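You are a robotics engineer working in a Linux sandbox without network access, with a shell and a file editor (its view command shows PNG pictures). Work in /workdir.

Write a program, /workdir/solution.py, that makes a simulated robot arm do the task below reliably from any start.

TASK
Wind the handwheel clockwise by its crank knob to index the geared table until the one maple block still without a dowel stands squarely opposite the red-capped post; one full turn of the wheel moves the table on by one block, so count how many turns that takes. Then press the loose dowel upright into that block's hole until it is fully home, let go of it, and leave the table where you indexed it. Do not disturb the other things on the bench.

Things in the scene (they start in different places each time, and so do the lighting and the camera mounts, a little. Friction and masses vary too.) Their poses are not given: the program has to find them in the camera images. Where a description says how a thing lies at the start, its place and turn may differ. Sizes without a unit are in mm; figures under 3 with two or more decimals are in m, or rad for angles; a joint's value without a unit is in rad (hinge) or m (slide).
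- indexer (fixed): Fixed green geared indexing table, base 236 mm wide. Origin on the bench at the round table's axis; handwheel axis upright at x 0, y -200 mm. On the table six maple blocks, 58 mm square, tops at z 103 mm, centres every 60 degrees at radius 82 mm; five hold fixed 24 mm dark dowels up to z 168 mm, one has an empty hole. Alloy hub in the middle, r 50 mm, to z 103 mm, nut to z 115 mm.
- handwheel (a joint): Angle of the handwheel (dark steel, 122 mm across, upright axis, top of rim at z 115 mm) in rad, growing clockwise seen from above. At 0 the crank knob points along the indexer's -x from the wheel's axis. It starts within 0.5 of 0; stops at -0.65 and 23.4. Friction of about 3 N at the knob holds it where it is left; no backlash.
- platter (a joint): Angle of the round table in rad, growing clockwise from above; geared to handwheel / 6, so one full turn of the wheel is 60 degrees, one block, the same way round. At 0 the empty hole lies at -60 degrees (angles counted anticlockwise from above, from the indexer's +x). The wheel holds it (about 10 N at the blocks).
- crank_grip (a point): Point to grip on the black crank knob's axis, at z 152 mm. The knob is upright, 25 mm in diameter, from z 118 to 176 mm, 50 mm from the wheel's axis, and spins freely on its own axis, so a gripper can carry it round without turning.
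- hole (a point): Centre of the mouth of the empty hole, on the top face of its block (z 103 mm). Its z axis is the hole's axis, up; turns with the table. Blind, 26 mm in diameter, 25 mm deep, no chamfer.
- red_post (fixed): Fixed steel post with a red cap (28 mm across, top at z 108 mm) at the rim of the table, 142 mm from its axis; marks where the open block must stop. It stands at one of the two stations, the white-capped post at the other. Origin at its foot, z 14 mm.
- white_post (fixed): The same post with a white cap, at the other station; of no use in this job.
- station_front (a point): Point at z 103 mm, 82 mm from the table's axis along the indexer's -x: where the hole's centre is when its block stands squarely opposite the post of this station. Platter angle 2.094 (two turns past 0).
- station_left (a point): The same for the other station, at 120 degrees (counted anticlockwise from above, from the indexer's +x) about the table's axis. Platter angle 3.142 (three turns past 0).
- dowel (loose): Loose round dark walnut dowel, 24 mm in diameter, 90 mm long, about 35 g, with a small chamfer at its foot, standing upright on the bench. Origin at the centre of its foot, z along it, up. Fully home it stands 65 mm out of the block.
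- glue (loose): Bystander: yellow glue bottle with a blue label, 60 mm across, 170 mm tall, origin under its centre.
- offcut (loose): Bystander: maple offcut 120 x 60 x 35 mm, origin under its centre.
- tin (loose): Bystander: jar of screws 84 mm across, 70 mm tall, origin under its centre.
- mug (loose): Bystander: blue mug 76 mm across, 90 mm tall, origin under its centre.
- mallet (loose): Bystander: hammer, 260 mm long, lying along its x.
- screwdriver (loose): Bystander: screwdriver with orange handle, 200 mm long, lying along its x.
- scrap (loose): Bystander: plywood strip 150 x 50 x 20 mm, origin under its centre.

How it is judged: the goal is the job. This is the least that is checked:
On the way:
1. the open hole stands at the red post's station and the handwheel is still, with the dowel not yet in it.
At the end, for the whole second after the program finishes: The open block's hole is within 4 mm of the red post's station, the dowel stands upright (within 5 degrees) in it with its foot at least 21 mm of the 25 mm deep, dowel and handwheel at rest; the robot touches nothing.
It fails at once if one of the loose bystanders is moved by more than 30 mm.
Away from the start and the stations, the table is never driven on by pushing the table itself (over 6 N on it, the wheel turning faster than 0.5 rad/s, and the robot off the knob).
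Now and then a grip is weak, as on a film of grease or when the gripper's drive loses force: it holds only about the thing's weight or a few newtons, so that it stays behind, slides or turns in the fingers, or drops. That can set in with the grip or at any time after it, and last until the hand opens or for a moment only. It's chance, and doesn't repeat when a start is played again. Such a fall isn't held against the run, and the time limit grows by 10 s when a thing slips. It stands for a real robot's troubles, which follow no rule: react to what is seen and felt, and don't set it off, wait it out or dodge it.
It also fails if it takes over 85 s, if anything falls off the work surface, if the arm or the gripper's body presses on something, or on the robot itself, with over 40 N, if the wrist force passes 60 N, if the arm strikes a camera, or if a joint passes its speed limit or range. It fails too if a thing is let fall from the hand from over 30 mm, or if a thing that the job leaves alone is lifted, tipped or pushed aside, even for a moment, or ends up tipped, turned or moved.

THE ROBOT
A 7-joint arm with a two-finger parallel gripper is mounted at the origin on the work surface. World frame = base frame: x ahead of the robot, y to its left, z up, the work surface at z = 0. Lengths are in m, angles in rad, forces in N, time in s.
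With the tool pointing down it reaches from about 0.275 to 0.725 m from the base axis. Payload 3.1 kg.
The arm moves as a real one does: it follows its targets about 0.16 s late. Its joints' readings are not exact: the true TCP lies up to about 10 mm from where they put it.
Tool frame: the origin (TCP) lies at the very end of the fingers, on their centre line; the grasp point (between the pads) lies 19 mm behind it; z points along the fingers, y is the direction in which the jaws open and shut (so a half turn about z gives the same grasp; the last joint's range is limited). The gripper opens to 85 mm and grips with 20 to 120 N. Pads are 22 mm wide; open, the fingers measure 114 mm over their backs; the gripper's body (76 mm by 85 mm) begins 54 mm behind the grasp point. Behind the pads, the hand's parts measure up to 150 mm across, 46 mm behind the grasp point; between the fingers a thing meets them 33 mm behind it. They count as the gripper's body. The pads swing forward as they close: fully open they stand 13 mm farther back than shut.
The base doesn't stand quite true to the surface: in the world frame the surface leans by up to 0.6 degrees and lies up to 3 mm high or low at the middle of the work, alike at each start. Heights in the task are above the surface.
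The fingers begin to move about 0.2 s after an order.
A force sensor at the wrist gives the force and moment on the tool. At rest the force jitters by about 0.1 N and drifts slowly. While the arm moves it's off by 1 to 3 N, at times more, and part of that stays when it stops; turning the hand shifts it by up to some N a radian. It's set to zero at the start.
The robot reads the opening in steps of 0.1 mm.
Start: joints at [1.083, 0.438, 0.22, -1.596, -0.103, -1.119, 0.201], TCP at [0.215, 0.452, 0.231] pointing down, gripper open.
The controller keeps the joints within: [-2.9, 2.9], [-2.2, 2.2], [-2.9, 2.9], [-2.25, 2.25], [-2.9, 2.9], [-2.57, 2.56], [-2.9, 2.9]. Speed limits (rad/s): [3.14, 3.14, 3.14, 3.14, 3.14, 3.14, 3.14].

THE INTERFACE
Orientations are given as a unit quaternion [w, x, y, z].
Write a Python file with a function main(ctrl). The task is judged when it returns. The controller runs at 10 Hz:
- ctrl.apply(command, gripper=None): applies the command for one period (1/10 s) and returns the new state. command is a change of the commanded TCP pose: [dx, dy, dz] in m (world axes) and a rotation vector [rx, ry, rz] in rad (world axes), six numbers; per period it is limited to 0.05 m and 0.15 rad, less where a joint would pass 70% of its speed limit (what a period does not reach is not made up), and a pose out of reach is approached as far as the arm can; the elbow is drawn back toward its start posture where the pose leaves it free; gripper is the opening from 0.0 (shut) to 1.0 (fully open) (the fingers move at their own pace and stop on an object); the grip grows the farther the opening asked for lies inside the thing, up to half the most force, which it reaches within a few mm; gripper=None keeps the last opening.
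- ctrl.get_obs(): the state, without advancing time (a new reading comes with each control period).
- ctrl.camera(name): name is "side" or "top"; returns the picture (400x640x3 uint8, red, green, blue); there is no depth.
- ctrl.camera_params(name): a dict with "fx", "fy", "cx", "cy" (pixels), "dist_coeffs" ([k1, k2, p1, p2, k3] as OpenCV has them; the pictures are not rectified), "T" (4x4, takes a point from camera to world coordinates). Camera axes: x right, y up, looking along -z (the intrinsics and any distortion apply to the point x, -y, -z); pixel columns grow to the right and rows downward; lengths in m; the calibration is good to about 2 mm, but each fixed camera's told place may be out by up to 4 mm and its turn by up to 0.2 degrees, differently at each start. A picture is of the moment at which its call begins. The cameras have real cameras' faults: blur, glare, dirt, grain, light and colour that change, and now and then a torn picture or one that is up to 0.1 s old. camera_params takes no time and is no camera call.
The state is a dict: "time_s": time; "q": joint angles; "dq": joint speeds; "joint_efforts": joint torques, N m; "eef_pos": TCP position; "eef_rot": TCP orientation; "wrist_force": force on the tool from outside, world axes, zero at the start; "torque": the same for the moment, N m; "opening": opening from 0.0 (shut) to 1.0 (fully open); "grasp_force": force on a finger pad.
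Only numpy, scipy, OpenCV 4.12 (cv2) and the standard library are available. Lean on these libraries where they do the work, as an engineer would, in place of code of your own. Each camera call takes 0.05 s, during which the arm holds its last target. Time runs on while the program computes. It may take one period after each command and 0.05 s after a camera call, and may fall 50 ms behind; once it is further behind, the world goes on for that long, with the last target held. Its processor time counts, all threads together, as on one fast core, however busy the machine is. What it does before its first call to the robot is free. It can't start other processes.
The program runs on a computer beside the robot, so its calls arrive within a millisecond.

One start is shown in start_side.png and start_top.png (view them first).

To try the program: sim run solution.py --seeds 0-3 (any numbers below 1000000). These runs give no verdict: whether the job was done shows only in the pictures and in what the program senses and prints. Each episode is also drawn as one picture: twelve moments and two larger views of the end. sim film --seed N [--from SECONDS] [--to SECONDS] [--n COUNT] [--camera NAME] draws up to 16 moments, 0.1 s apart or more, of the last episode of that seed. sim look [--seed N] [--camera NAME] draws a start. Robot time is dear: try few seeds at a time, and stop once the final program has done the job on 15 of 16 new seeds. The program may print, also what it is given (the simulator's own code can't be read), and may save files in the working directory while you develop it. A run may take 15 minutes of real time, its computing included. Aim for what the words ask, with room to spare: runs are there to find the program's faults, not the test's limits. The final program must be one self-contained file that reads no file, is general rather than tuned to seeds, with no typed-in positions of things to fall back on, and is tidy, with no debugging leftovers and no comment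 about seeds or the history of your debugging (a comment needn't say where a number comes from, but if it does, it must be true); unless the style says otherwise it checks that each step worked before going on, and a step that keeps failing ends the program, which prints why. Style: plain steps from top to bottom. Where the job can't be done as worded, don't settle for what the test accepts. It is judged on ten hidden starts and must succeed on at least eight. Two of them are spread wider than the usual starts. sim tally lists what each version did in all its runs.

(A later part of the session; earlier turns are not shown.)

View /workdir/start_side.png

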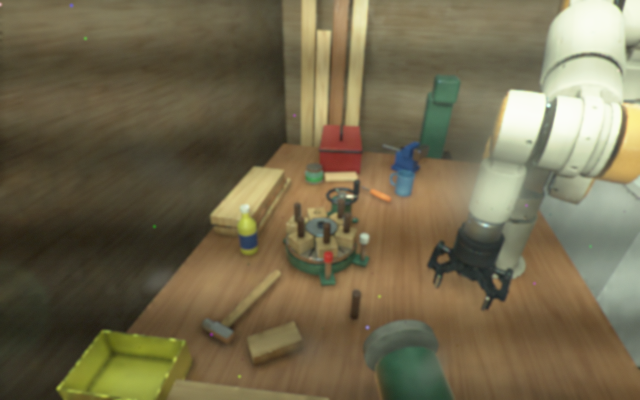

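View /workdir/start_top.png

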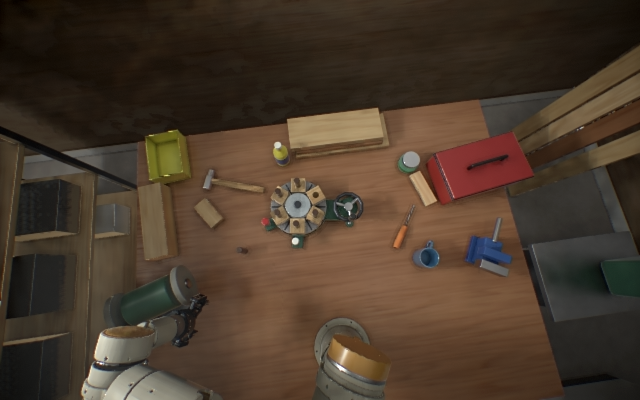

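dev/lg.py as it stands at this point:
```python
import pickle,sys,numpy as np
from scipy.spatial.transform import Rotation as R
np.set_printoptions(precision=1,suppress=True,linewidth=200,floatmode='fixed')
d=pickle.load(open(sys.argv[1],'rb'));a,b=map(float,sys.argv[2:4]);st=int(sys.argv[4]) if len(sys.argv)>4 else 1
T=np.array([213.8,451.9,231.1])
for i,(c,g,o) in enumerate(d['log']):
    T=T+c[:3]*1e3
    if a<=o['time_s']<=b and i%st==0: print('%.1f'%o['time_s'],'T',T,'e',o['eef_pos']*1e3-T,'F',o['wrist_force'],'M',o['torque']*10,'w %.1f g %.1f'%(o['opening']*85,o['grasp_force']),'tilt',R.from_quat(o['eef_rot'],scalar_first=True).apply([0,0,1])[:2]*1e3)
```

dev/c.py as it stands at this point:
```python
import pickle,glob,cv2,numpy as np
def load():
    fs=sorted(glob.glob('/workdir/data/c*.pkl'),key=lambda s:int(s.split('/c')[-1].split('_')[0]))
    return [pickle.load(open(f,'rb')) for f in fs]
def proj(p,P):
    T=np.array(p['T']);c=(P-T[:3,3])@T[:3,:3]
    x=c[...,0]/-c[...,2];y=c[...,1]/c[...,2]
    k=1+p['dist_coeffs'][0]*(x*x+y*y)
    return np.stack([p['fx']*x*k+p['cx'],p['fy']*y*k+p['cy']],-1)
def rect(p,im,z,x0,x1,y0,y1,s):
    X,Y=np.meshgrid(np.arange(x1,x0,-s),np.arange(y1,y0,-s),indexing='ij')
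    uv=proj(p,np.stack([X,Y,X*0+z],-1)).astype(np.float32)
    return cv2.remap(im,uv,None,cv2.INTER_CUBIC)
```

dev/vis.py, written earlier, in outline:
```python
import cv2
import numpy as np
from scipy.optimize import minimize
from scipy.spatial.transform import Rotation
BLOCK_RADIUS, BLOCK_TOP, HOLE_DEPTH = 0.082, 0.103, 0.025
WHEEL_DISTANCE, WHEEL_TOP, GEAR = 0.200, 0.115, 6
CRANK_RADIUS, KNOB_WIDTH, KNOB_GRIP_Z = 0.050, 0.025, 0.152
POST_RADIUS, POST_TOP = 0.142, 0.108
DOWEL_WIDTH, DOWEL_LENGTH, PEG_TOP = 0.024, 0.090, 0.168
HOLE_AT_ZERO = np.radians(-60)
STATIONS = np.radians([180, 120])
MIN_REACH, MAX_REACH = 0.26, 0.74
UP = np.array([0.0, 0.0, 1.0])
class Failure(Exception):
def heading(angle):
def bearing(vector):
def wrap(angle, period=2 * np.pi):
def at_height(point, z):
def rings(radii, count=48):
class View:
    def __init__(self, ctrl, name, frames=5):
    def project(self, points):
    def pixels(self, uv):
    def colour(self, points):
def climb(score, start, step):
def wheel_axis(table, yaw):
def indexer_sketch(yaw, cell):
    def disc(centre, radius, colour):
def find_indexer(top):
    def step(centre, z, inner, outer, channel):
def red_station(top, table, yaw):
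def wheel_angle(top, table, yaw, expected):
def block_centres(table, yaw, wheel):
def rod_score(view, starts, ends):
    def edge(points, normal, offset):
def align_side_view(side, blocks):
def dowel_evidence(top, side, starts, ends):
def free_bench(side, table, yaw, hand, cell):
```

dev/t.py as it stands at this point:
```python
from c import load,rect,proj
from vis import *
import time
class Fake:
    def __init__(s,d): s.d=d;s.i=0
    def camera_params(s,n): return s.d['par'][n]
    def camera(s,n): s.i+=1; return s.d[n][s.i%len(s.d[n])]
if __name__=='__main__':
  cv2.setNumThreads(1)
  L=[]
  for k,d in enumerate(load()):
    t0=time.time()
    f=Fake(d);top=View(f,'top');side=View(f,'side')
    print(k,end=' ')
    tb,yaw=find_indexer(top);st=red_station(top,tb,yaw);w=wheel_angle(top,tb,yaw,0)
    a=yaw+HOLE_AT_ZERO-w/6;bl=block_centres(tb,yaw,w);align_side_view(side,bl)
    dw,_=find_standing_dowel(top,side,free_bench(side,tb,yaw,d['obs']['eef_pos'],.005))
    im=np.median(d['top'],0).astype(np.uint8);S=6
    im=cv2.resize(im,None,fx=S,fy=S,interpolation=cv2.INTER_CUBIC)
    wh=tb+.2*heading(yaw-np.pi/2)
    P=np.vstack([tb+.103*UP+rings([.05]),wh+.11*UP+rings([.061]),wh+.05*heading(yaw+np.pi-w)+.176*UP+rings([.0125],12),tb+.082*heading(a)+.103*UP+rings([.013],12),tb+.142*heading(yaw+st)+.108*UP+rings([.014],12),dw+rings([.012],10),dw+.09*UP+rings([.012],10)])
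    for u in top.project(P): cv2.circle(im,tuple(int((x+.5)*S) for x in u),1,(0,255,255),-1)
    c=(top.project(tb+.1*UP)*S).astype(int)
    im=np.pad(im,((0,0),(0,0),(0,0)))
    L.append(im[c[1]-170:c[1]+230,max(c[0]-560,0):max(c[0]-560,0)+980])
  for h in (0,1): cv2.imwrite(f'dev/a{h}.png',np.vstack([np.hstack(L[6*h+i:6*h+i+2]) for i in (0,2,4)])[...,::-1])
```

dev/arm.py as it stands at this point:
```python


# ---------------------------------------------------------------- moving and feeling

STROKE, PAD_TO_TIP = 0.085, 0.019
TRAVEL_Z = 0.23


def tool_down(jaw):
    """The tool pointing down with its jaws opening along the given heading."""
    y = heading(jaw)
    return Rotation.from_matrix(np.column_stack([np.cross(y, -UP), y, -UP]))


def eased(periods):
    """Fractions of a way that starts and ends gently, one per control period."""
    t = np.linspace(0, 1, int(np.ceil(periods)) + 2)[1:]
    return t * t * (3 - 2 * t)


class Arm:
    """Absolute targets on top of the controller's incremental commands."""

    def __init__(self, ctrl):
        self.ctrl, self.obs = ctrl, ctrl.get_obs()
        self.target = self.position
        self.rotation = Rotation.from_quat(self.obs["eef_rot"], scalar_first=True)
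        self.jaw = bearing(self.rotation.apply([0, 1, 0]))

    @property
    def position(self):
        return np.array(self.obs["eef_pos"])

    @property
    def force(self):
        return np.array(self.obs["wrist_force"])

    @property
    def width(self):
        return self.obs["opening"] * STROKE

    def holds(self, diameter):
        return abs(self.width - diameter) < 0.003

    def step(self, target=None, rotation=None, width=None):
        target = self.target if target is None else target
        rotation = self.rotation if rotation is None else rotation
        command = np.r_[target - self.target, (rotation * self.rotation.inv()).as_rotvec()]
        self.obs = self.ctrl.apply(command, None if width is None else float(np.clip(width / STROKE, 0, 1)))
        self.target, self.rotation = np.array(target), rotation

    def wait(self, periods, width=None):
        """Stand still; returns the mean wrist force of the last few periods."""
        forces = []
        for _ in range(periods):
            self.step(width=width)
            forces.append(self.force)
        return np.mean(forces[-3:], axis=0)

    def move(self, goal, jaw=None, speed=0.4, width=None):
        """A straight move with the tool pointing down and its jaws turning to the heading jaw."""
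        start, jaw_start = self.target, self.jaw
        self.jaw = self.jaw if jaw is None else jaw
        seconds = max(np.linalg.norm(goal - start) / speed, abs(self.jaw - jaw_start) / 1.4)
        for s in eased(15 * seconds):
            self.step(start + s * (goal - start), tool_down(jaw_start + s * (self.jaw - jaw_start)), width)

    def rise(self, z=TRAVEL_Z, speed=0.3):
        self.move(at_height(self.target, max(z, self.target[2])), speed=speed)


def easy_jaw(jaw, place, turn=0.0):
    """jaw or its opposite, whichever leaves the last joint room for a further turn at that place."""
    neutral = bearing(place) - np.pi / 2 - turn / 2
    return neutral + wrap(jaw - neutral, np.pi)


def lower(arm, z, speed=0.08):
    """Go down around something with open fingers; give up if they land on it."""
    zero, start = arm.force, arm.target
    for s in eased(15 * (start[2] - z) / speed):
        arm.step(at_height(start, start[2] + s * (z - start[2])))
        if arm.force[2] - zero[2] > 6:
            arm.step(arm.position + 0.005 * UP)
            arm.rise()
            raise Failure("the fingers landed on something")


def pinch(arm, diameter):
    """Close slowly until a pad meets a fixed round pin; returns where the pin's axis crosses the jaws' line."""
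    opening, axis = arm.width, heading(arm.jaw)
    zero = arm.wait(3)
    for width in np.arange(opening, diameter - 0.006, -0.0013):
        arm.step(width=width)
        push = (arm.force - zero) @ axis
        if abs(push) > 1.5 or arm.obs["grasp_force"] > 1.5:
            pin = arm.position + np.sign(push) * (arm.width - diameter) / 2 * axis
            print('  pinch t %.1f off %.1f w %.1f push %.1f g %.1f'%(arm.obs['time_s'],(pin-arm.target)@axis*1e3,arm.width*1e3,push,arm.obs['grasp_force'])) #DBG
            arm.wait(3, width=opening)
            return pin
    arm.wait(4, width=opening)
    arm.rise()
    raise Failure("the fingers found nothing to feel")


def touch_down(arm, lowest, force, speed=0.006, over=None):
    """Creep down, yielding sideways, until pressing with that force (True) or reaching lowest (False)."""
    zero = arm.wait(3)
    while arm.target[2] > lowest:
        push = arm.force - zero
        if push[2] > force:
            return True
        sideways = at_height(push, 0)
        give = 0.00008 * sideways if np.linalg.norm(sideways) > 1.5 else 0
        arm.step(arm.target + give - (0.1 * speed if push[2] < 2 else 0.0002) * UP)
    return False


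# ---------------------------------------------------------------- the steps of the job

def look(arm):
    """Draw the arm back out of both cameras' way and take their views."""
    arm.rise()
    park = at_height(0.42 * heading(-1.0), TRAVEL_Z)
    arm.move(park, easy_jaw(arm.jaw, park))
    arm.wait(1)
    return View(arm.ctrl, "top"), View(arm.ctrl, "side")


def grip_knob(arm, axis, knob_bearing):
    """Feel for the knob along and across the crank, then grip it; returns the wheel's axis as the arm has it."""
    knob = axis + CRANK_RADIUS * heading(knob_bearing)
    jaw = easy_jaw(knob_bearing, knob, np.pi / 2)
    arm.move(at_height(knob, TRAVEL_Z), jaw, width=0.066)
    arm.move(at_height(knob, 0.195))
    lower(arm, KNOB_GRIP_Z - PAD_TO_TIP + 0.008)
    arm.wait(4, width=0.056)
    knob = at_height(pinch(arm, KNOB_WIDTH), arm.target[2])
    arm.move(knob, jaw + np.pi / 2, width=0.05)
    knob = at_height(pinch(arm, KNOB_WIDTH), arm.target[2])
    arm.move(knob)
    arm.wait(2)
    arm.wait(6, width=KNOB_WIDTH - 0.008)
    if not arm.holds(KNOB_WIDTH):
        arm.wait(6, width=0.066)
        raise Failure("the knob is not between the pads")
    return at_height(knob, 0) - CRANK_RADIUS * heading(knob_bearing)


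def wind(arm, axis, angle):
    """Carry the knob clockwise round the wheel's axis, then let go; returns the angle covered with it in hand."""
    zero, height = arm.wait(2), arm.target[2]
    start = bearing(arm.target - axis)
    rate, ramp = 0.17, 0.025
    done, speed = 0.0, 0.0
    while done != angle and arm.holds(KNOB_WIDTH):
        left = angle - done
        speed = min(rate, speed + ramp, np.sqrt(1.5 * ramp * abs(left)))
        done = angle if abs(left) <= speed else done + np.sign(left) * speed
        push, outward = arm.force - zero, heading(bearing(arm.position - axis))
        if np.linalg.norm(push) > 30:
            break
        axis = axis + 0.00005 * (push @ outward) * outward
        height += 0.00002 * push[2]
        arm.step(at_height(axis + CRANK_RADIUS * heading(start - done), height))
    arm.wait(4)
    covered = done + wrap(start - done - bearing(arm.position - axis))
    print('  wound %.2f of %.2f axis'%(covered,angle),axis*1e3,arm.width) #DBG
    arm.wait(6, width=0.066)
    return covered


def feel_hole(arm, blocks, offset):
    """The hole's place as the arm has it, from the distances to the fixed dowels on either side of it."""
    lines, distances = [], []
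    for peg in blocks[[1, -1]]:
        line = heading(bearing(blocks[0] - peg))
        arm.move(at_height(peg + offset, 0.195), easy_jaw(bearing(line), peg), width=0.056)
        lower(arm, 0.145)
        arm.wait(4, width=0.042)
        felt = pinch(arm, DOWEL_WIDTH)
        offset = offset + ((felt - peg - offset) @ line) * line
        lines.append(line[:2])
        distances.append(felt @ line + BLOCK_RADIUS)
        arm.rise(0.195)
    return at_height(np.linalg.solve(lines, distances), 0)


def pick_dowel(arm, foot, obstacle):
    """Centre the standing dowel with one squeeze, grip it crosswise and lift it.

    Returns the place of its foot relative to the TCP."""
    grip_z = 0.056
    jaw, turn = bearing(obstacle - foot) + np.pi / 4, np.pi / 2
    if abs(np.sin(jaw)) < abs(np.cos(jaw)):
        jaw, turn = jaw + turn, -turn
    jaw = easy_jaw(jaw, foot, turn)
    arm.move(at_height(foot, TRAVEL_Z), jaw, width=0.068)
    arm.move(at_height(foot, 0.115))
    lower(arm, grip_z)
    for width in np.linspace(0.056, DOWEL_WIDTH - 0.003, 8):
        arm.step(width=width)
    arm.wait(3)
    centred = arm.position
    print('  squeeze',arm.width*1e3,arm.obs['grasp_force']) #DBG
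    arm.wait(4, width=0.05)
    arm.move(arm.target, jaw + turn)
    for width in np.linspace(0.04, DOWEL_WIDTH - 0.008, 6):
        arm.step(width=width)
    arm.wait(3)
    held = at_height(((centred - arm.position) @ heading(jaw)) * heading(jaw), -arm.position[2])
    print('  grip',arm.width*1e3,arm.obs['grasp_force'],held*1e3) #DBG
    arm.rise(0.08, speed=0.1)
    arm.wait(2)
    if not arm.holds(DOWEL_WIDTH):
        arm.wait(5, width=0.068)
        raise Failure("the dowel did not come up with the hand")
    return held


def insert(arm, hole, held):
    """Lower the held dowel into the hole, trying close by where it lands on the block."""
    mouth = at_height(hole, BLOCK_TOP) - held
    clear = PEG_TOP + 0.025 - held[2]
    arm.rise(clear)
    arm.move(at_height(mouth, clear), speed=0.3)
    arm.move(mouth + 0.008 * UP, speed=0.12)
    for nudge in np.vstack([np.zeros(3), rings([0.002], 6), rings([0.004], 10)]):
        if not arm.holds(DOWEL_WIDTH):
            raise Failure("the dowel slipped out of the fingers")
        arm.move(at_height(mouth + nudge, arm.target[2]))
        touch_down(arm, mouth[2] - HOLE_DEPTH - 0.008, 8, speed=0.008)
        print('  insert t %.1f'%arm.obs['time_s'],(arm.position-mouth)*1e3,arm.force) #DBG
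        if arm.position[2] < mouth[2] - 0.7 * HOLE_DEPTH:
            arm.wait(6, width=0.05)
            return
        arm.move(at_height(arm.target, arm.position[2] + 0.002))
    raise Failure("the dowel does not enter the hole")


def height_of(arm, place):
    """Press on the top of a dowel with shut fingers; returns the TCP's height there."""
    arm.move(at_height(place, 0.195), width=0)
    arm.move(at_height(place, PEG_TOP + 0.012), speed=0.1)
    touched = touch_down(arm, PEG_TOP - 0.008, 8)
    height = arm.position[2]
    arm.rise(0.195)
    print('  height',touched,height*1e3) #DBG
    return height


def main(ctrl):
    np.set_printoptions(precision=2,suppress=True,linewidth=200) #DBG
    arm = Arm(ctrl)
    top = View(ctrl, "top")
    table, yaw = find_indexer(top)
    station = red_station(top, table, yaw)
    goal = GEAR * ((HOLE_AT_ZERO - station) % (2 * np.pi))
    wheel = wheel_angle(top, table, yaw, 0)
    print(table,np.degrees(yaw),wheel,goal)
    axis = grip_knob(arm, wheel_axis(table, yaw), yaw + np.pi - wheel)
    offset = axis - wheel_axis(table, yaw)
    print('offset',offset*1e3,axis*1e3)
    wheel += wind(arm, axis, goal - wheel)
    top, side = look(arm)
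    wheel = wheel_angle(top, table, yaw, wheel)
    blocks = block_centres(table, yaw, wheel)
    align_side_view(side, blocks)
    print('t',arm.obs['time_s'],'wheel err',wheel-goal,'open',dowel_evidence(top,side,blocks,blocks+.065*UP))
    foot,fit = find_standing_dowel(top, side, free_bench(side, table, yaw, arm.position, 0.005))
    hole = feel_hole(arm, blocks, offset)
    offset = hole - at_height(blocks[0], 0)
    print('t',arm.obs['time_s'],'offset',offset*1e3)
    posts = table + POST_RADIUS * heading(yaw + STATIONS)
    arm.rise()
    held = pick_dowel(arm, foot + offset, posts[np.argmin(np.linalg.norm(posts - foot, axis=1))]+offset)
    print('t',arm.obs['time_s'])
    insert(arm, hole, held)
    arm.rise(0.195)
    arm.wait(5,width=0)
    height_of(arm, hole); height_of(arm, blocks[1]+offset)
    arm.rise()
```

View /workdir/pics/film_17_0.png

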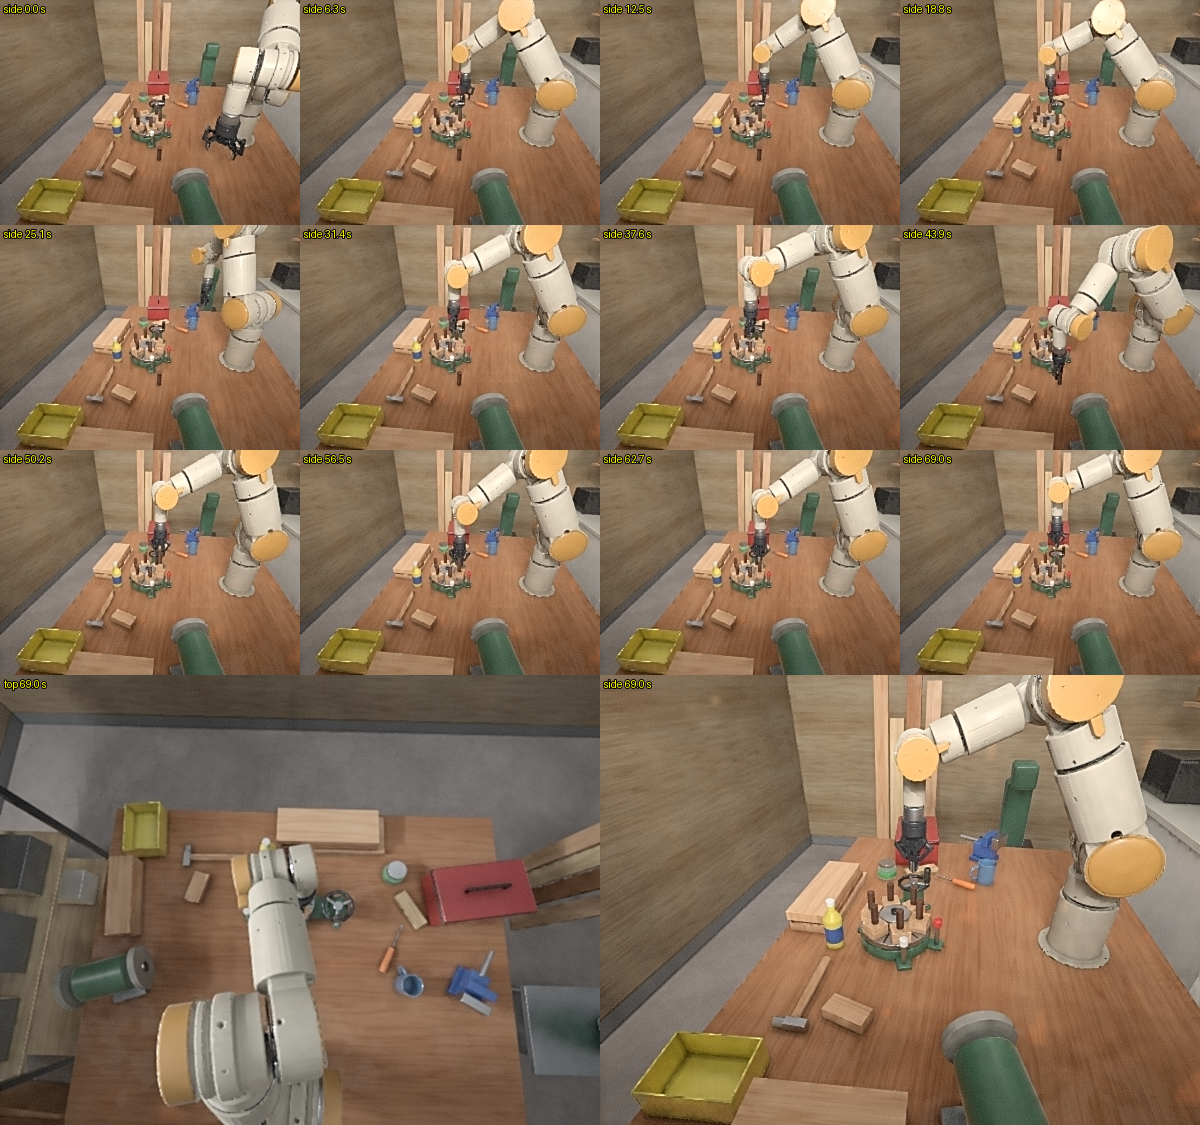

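```bash
cd /workdir; python3 - <<'E'
s=open('dev/arm.py').read()
s=s.replace('''    t = np.linspace(0, 1, int(np.ceil(periods)) + 2)[1:]
    return t * t * (3 - 2 * t)
''','''    speeds = np.convolve(np.ones(max(1, int(np.ceil(periods)))), [1, 2, 2, 1])
    return np.cumsum(speeds) / speeds.sum()
''').replace("eased(15 * seconds)","eased(10 * seconds)").replace("eased(15 * (start","eased(10 * (start").replace("speed=0.4,","speed=0.35,")
s=s.replace('''    zero, height = arm.wait(2), arm.target[2]
''','''    zero = arm.wait(2)
    sag = arm.target[2] - arm.position[2]
''').replace('''        height += 0.00002 * push[2]
''','''        height = arm.position[2] + sag + 0.00003 * push[2]
''').replace("axis + 0.00005 *","axis + 0.00003 *").replace("rate, ramp = 0.17","rate, ramp = 0.16").replace("arm.wait(6, width=KNOB_WIDTH - 0.008)","arm.wait(6, width=KNOB_WIDTH - 0.0015);print('knob g',arm.obs['grasp_force'],arm.width) #DBG")
s=s.replace('''    print('  grip',''','''    for w in (23.6,23.3,23,22.5,22,21,16): arm.wait(4,width=w/1e3);print(w,'%.1f %.1f'%(arm.width*1e3,arm.obs['grasp_force']),end='; ') #DBG
    print('  grip',''')
a=s.index("def insert");b=s.index("def height_of")
s=s[:a]+'''def insert(arm, hole, held):
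    mouth = at_height(hole, BLOCK_TOP) - held
    clear = PEG_TOP + 0.04 - held[2]
    arm.rise(clear)
    arm.move(at_height(mouth, clear), speed=0.3)
    arm.move(mouth + 0.008 * UP, speed=0.12)
    zero=arm.wait(4)
    centre=at_height(mouth,0); z=arm.target[2]; turn=0; trim=np.zeros(3); searching=False
    for i in range(200):
        push=arm.force-zero
        if arm.position[2]<mouth[2]-.012: break
        if push[2]>2: searching=True
        if searching and push[2]>1.5:
            turn+=min(.6,.0006/(.0003+.00024*turn))
        elif not searching:
            trim+=.15*at_height(centre-arm.position,0)
        side=at_height(push,0)
        z-=np.clip(.00012*(5-push[2]),-.0006,.0006)
        arm.step(at_height(centre+trim+.00024*turn*heading(turn),z))
        if searching: print('   s %.1f'%arm.obs['time_s'],(arm.position-mouth)*1e3,push,'%.1f'%turn,'g %.0f'%arm.obs['grasp_force'])
    print('in at',(arm.position-mouth)*1e3,'jaw',np.degrees(arm.jaw),'t',arm.obs['time_s'])
    home=arm.target;W=[]
    for a in (0,np.pi,np.pi/2,-np.pi/2):
        for i in range(25):
            arm.step(arm.target+.0004*heading(a))
            if (arm.force-zero)@heading(a)<-2:break
        W.append(arm.position-mouth);arm.move(home)
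        if a==np.pi: home=home+np.array([(W[0][0]+W[1][0])/2+mouth[0]-.0009-home[0],0,0]);arm.move(home)
    W=np.array(W)*1e3
    print('walls',W[:,:2].ravel(),'CENTRE',(W[0,0]+W[1,0])/2,(W[2,1]+W[3,1])/2)
    arm.wait(5,width=.05)


'''+s[b:]
s=s.replace("    height_of(arm, hole); height_of(arm, blocks[1]+offset)\n","")
open('dev/arm2.py','w').write(s)
E
cat dev/vis.py dev/arm2.py dev/tail.py > dev/e2.py; sim run dev/e2.py --seeds 1-4
```

```text
seed 1: ran (58.68 s, 0.23 s of it while the program computed)
  peaks (forces smoothed over 0.04 s; joint_speed as a share of its limit): {'wrist_N': 32.49, 'joint_speed': 0.53}
  printed:
    [ 0.62 -0.01  0.  ] 7.262214646132872 0.24434609527920614 18.84955592153876
      pinch t 6.5 off -10.4 w 41.7 push -3.7 g 1.7
      pinch t 10.7 off 1.7 w 26.6 push 1.7 g 0.7
    knob g 32.926976680755615 0.02422201405152225
    offset [10.84 -3.11  0.  ] [ 655.74 -215.77    0.  ]
      wound 3.63 of 18.61 axis [ 653.74 -218.96    0.  ] 0.02422201405152225
    t 18.4 wheel err -14.984528736209604 open [0.1  0.57 0.59 0.66 0.81 0.8 ]
    dowel [0.55 0.35] 0.85 next [0.52 0.1 ] 0.41
      pinch t 24.1 off 2.2 w 27.7 push 4.2 g 2.1
      pinch t 30.1 off 0.8 w 23.9 push -1.3 g 2.1
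    t 30.8833 offset [ 9.39 -5.09  0.  ]
      squeeze 22.565807962529274 58.57600450515747
    23.6 23.6 8.0; 23.3 23.5 11.6; 23 23.4 18.4; 22.5 23.1 30.2; 22 22.9 42.4; 21 22.6 58.5; 16 22.6 58.5;   grip 22.565807962529274 58.541035652160645 [ -0.34   0.36 -57.8 ]
    t 42.1833
    in at [ -0.07  -0.34 -12.45] jaw 42.915447684973074 t 50.3833
    walls [ 0.66 -0.67 -0.11 -0.33  0.1   2.57  0.28 -0.34] CENTRE 0.271833560873902 1.1148191192860284
    LOG /workdir/logs/2_284.pkl
seed 2: ran (66.81 s, 0.16 s of it while the program computed)
  peaks (forces smoothed over 0.04 s; joint_speed as a share of its limit): {'wrist_N': 29.45, 'joint_speed': 0.47}
  printed:
    [0.55 0.05 0.  ] -14.877047314877565 0.16580627893946132 18.84955592153876
      pinch t 7.0 off -6.9 w 35.2 push -2.4 g 1.0
      pinch t 11.2 off -2.4 w 27.9 push -2.9 g 1.3
    knob g 32.889719009399414 0.02422201405152225
    offset [ 8.7  -1.19  0.  ] [ 504.04 -140.91    0.  ]
      wound 18.65 of 18.68 axis [ 503.54 -142.29    0.  ] 0.02422201405152225
    t 28.15 wheel err -0.04310006642826281 open [0.51 0.63 0.37 0.78 0.7  0.66]
    dowel [0.57 0.36] 0.69 next [0.51 0.48] 0.27
      pinch t 33.9 off -1.0 w 23.8 push -0.6 g 1.6
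      pinch t 39.2 off -3.9 w 32.9 push -2.5 g 1.1
    t 40.0083 offset [6.15 2.71 0.  ]
      squeeze 22.565807962529274 59.098504185676575
    23.6 23.6 8.3; 23.3 23.5 11.8; 23 23.4 18.5; 22.5 23.2 30.3; 22 22.9 42.5; 21 22.6 58.5; 16 22.6 58.5;   grip 22.565807962529274 58.46632719039917 [ -0.21   0.43 -57.96]
    t 50.9083
    in at [  0.03  -0.03 -12.1 ] jaw 26.461893059384135 t 58.2083
    walls [ 0.76  0.13 -1.03 -0.31 -0.14  2.17 -0.27 -0.56] CENTRE -0.13677255385879938 0.807162045959292
    LOG /workdir/logs/4_628.pkl
seed 3: ran (64.72 s, 0.27 s of it while the program computed)
  peaks (forces smoothed over 0.04 s; joint_speed as a share of its limit): {'wrist_N': 28.69, 'joint_speed': 0.48}
  printed:
    [0.59 0.05 0.  ] -15.610710902966375 0.4537856055185257 12.566370614359174
      pinch t 7.7 off -4.6 w 31.4 push -1.6 g 0.8
      pinch t 11.2 off -6.7 w 35.7 push -2.9 g 1.3
    knob g 32.916385531425476 0.02422201405152225
    offset [8.98 1.46 0.  ] [ 543.42 -141.45    0.  ]
      wound 12.08 of 12.11 axis [ 542.7  -143.79    0.  ] 0.02422201405152225
    t 23.9667 wheel err -0.05470556327698084 open [0.34 0.49 0.67 0.58 0.65 0.72]
    dowel [0.6  0.28] 0.53 next [0.57 0.44] 0.25
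      pinch t 29.4 off -1.6 w 26.5 push -4.4 g 2.2
      pinch t 34.7 off -0.3 w 23.9 push -0.0 g 2.2
    t 35.5167 offset [8.97 3.07 0.  ]
      squeeze 22.565807962529274 58.63400995731354
    23.6 23.6 8.3; 23.3 23.5 11.8; 23 23.4 18.5; 22.5 23.1 30.1; 22 23.1 30.1; 21 23.2 26.3; 16 23.2 26.3;   grip 23.18688524590164 26.333660781383514 [ -0.19   0.59 -57.71]
    t 46.4167
    in at [  0.09  -0.17 -12.09] jaw 18.3016955306933 t 53.7167
    walls [ 1.58 -0.44 -1.53 -0.   -0.62  7.75  0.65 -7.39] CENTRE 0.023646672776156397 0.1782417802051115
    LOG /workdir/logs/5_654.pkl
seed 4: ran (62.97 s, 0.22 s of it while the program computed)
  peaks (forces smoothed over 0.04 s; joint_speed as a share of its limit): {'wrist_N': 28.97, 'joint_speed': 0.49}
  printed:
    [0.57 0.   0.  ] -9.66100825925532 0.3752457891787809 12.566370614359174
      pinch t 6.4 off -12.0 w 45.6 push -2.0 g 0.7
      pinch t 9.8 off -6.8 w 37.1 push -1.6 g 0.8
    knob g 32.96547174453735 0.02422201405152225
    offset [14.73 -0.77  0.  ] [ 552.14 -196.53    0.  ]
      wound 12.15 of 12.19 axis [ 550.83 -199.34    0.  ] 0.02422201405152225
    t 22.7083 wheel err -0.05981941187297224 open [0.16 0.41 0.71 0.76 0.71 0.62]
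    dowel [0.36 0.38] 0.58 next [0.53 0.17] 0.29
      pinch t 28.1 off -1.2 w 26.5 push -3.2 g 1.7
      pinch t 33.4 off -0.4 w 23.9 push 0.1 g 1.9
    t 34.1667 offset [14.74  0.48  0.  ]
      squeeze 22.565807962529274 58.60897600650787
    23.6 23.6 8.1; 23.3 23.5 11.6; 23 23.4 18.4; 22.5 23.1 30.2; 22 22.9 42.5; 21 22.6 58.6; 16 22.6 58.6;   grip 22.565807962529274 58.630610704422 [  0.22   1.05 -56.09]
    t 46.8667
       s 55.2 [ -0.05   0.15 -11.99] [-2.41  5.73  2.1 ] 0.6 g 59
       s 55.3 [ -0.05   0.15 -12.36] [-2.17  5.92  1.88] 1.2 g 59
    in at [ -0.05   0.15 -12.36] jaw -11.597728181720218 t 55.2667
    walls [-0.01  0.22 -1.02  0.27 -0.96  3.06 -0.53  0.47] CENTRE -0.5173714890173708 1.7656865586673085
    LOG /workdir/logs/3_449.pkl
seed 1 drawn, picture: /workdir/pics/film_21_1.png
seed 2 drawn, picture: /workdir/pics/film_21_2.png
seed 3 drawn, picture: /workdir/pics/film_21_3.png
seed 4 drawn, picture: /workdir/pics/film_21_4.png
4 run
```

```bash
cd /workdir; python3 dev/lg.py logs/2_284.pkl 11.8 15.6; cat > dev/t2.py <<'E'
from c import load
from vis import *
from t import Fake
import pickle,glob
def openness(top,blocks):
    eye=np.asarray(top.params['T'])[:3,3]
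    out=[]
    for b in blocks:
        away=bearing(b-eye)
        head=b+.065*UP+.005*heading(away)+rings([.002],6)
        wood=b+.021*heading(away+np.radians([100,120,140,220,240,260]))
        out.append(top.colour(head)[:,:2].mean()-top.colour(wood)[:,:2].mean())
    return np.array(out)
for d in load():
    top=View(Fake(d),'top');tb,yaw=find_indexer(top);w=wheel_angle(top,tb,yaw,0)
    print(openness(top,block_centres(tb,yaw,w)).round(2))
for f in sorted(glob.glob('logs/*')):
    d=pickle.load(open(f,'rb'));T=[p[2] for p in d['pics'] if p[0]=='top']
    top=View(Fake({'par':d['par'],'top':T[:5]}),'top');tb,yaw=find_indexer(top);st=red_station(top,tb,yaw)
    top=View(Fake({'par':d['par'],'top':T[5:10]}),'top');w=wheel_angle(top,tb,yaw,6*((HOLE_AT_ZERO-st)%(2*np.pi)))
    print(f,openness(top,block_centres(tb,yaw,w)).round(2))
E
python3 dev/t2.py
```

```text
11.8 T [ 606.1 -209.9  141.0] e [ 1.3 -0.4  0.2] F [-4.0 -0.2 -0.1] M [-0.2  0.1 -0.4] w 50.0 g 0.0 tilt [ 1.5 -1.5]
11.9 T [ 606.1 -209.9  141.0] e [ 1.2 -0.3  0.2] F [-4.1 -0.0 -0.0] M [-0.3  0.0 -0.3] w 36.9 g 0.0 tilt [ 1.0 -1.5]
12.0 T [ 606.1 -209.9  141.0] e [ 1.2 -0.1  0.3] F [-4.4  0.7  1.2] M [ 0.6  2.9 -0.3] w 24.2 g 29.0 tilt [ 0.8 -1.2]
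12.1 T [ 606.1 -209.9  141.0] e [ 1.1 -0.1  0.3] F [-4.1  1.3  0.4] M [ 1.5  0.4 -0.2] w 24.2 g 32.9 tilt [ 0.7 -1.3]
12.2 T [ 606.1 -209.9  141.0] e [ 1.1 -0.1  0.3] F [-4.2  1.7  2.3] M [ 2.2  0.8 -0.2] w 24.2 g 32.9 tilt [ 0.7 -1.3]
12.3 T [ 606.1 -209.9  141.0] e [ 1.1 -0.1  0.3] F [-4.2  2.0  2.8] M [ 2.8  0.6 -0.3] w 24.2 g 32.9 tilt [ 0.7 -1.3]
12.4 T [ 606.1 -209.9  141.0] e [ 1.1 -0.1  0.3] F [-4.2  1.9  3.1] M [ 3.3  0.7 -0.4] w 24.2 g 32.9 tilt [ 0.7 -1.2]
12.5 T [ 606.3 -208.6  141.0] e [ 1.0 -1.3  0.3] F [-4.0  2.2  3.4] M [ 3.6  0.4 -0.5] w 24.2 g 33.0 tilt [ 0.7 -1.3]
12.6 T [ 606.7 -206.2  141.0] e [ 0.5 -3.7  0.3] F [-2.8 -0.4  1.6] M [-1.4 -2.3 -0.4] w 24.2 g 32.9 tilt [ 0.5 -2.2]
12.7 T [ 607.6 -202.5  140.9] e [-0.4 -7.0  0.4] F [-1.7 -4.4 -0.2] M [-8.5 -5.1 -0.1] w 24.2 g 32.8 tilt [ 0.1 -3.9]
12.8 T [ 609.2 -197.8  140.9] e [-1.4 -8.6  0.4] F [-1.9 -4.4  0.0] M [-8.7 -4.2 -0.3] w 24.2 g 32.8 tilt [-0.4 -3.4]
12.9 T [ 611.9 -192.1  140.9] e [-2.8 -9.6  0.4] F [-1.1 -4.4  0.6] M [-9.7 -3.8 -0.1] w 24.2 g 32.8 tilt [-0.6 -3.0]
13.0 T [ 616.1 -185.9  140.9] e [ -4.6 -10.3   0.4] F [-0.9 -6.4 -0.5] M [-12.2  -6.9  -0.1] w 24.2 g 32.8 tilt [ 0.3 -3.1]
13.1 T [ 621.6 -179.9  140.9] e [ -6.8 -10.4   0.4] F [-3.0 -4.4  0.9] M [-11.2  -2.7  -0.1] w 24.2 g 32.9 tilt [ 0.8 -2.5]
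13.2 T [ 627.9 -174.9  140.9] e [ -9.2 -10.1   0.4] F [-3.3 -5.5  1.9] M [-12.7  -2.0  -0.0] w 24.2 g 33.0 tilt [-0.2 -1.5]
13.3 T [ 634.9 -171.0  140.9] e [-10.8  -8.6   0.4] F [-3.8 -4.3  3.0] M [-11.5   0.4   0.0] w 24.2 g 33.1 tilt [-1.3 -1.5]
13.4 T [ 642.4 -168.2  140.9] e [-11.9  -6.7   0.3] F [-5.8 -4.8  3.4] M [-10.1   2.7  -0.2] w 24.2 g 33.2 tilt [-2.0 -1.5]
13.5 T [ 650.3 -166.7  140.9] e [-11.9  -4.3   0.3] F [-6.3 -4.5  4.5] M [-10.3   3.0  -0.0] w 24.2 g 33.3 tilt [-1.7 -1.5]
13.6 T [ 658.4 -166.5  140.9] e [-12.4  -2.2   0.3] F [-7.1 -4.6  5.9] M [-9.1  5.2 -0.1] w 24.2 g 33.4 tilt [-2.0 -1.3]
13.7 T [ 666.4 -167.5  140.9] e [-12.6  -0.2   0.2] F [-7.5 -4.0  5.9] M [-8.5  6.3  0.1] w 24.2 g 33.5 tilt [-2.5 -1.3]
13.8 T [ 674.1 -169.9  140.9] e [-12.4   1.9   0.2] F [-7.6 -4.4  7.3] M [-8.0  7.4 -0.1] w 24.2 g 33.5 tilt [-2.9 -1.3]
13.9 T [ 681.3 -173.4  140.9] e [-11.9   3.8   0.2] F [-8.0 -3.5  8.5] M [-7.4  8.6  0.1] w 24.2 g 33.6 tilt [-3.2 -1.4]
14.0 T [ 687.9 -178.0  140.9] e [-11.1   5.7   0.2] F [-9.4 -4.2  8.9] M [-8.2 10.4  0.0] w 24.2 g 33.7 tilt [-3.7 -1.6]
14.1 T [ 693.6 -183.7  140.9] e [-10.4   7.6   0.1] F [-11.8  -5.5   9.7] M [-11.7  14.7   0.1] w 24.2 g 33.8 tilt [-5.4 -3.1]
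14.2 T [ 698.4 -190.3  140.9] e [-9.5  9.8  0.1] F [-15.1  -8.4  11.2] M [-16.1  22.0   0.4] w 24.2 g 33.8 tilt [-8.0 -5.0]
14.3 T [ 701.9 -197.6  140.9] e [-8.3 12.1  0.0] F [-18.4  -7.9  12.2] M [-14.9  27.7   0.3] w 24.2 g 34.0 tilt [-10.4  -5.7]
14.4 T [ 704.2 -205.5  140.9] e [-6.4 13.7 -0.0] F [-19.3  -5.6  13.9] M [-11.1  29.5   0.1] w 24.2 g 34.0 tilt [-10.6  -4.7]
14.5 T [ 705.2 -213.6  140.9] e [-4.2 15.4 -0.1] F [-20.3  -2.4  14.0] M [-6.7 30.5  0.0] w 24.2 g 34.2 tilt [-10.5  -3.2]
14.6 T [ 704.9 -221.8  140.8] e [-1.7 16.8 -0.0] F [-18.7  -0.4  16.1] M [-2.1 29.8  0.0] w 24.2 g 34.4 tilt [-9.6 -1.6]
14.7 T [ 703.3 -229.9  140.8] e [ 1.0 17.9 -0.1] F [-16.5   1.4  17.8] M [ 2.0 26.5 -0.2] w 24.2 g 34.6 tilt [-7.9  0.1]
14.8 T [ 700.6 -237.5  140.8] e [ 4.0 18.6 -0.1] F [-13.2   3.1  18.2] M [ 5.1 20.0 -0.3] w 24.2 g 34.7 tilt [-5.1  1.8]
14.9 T [ 696.8 -244.7  140.8] e [ 7.3 18.9 -0.1] F [-9.0  4.0 15.5] M [ 6.4 11.9 -0.2] w 24.2 g 34.6 tilt [-1.7  3.6]
15.0 T [ 692.0 -251.2  140.8] e [ 9.8 16.4 -0.2] F [-1.1  1.4 34.1] M [ 3.3 -2.4 -0.6] w 24.2 g 36.4 tilt [0.5 2.3]
15.1 T [ 692.0 -251.2  140.8] e [ 6.6  8.8 -0.1] F [-0.8  0.9 29.7] M [ 3.1 -5.2 -0.4] w 24.2 g 36.0 tilt [ 1.6 -0.2]
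15.2 T [ 692.0 -251.2  140.8] e [ 4.2  4.7 -0.1] F [-0.3 -0.2 26.7] M [ 0.7 -5.9 -0.3] w 24.2 g 35.6 tilt [ 1.2 -1.1]
15.3 T [ 692.0 -251.2  140.8] e [ 3.8  4.1 -0.0] F [ 0.3  1.1 28.4] M [ 1.8 -7.0 -0.3] w 24.2 g 35.8 tilt [ 1.4 -1.5]
15.4 T [ 692.0 -251.2  140.8] e [ 3.3  3.5 -0.0] F [ 1.1  0.3 29.3] M [ 1.0 -7.7 -0.4] w 24.2 g 35.8 tilt [ 1.1 -1.9]
15.5 T [ 692.0 -251.2  140.8] e [ 3.3  3.4 -0.1] F [ 1.1 -1.6 29.4] M [-3.8 -7.8 -0.3] w 24.2 g 35.8 tilt [ 1.4 -1.1]
15.6 T [ 692.0 -251.2  140.8] e [ 3.2  3.4 -0.1] F [ 1.2 -1.9 29.4] M [-4.7 -8.3 -0.3] w 24.2 g 35.9 tilt [ 1.8 -0.1]
[ 0.02 -0.34 -0.19 -0.24 -0.34 -0.34]
[ 0.04 -0.49 -0.44 -0.43 -0.52 -0.53]
[ 0.08 -0.29 -0.61 -0.45 -0.6  -0.44]
[-0.03 -0.53 -0.74 -0.57 -0.64 -0.6 ]
[ 0.01 -0.46 -0.64 -0.62 -0.47 -0.47]
[ 0.18 -0.44 -0.47 -0.51 -0.29 -0.58]
[ 0.02 -0.63 -0.65 -0.72 -0.53 -0.67]
[-0.03 -0.48 -0.52 -0.53 -0.56 -0.46]
[-0.   -0.76 -0.66 -0.78 -0.92 -0.71]
[-0.1  -0.36 -0.3  -0.4  -0.52 -0.5 ]
[-0.04 -0.43 -0.4  -0.35 -0.33 -0.4 ]
[ 0.01 -0.42 -0.64 -0.6  -0.56 -0.49]
logs/0_284.pkl [ 0.44  0.04 -0.71 -0.26 -0.13  0.41]
logs/1_278.pkl [-0.03 -0.42 -0.59 -0.35 -0.2  -0.18]
logs/2_284.pkl [ 0.05  0.65 -0.33  0.54 -0.56  0.15]
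logs/3_449.pkl [-0.22 -0.53 -0.53 -0.53 -0.55 -0.36]
logs/4_628.pkl [-0.08 -0.71 -0.66 -0.68 -0.62 -0.63]
logs/5_654.pkl [-0.12 -0.58 -0.66 -0.65 -0.49 -0.48]
```

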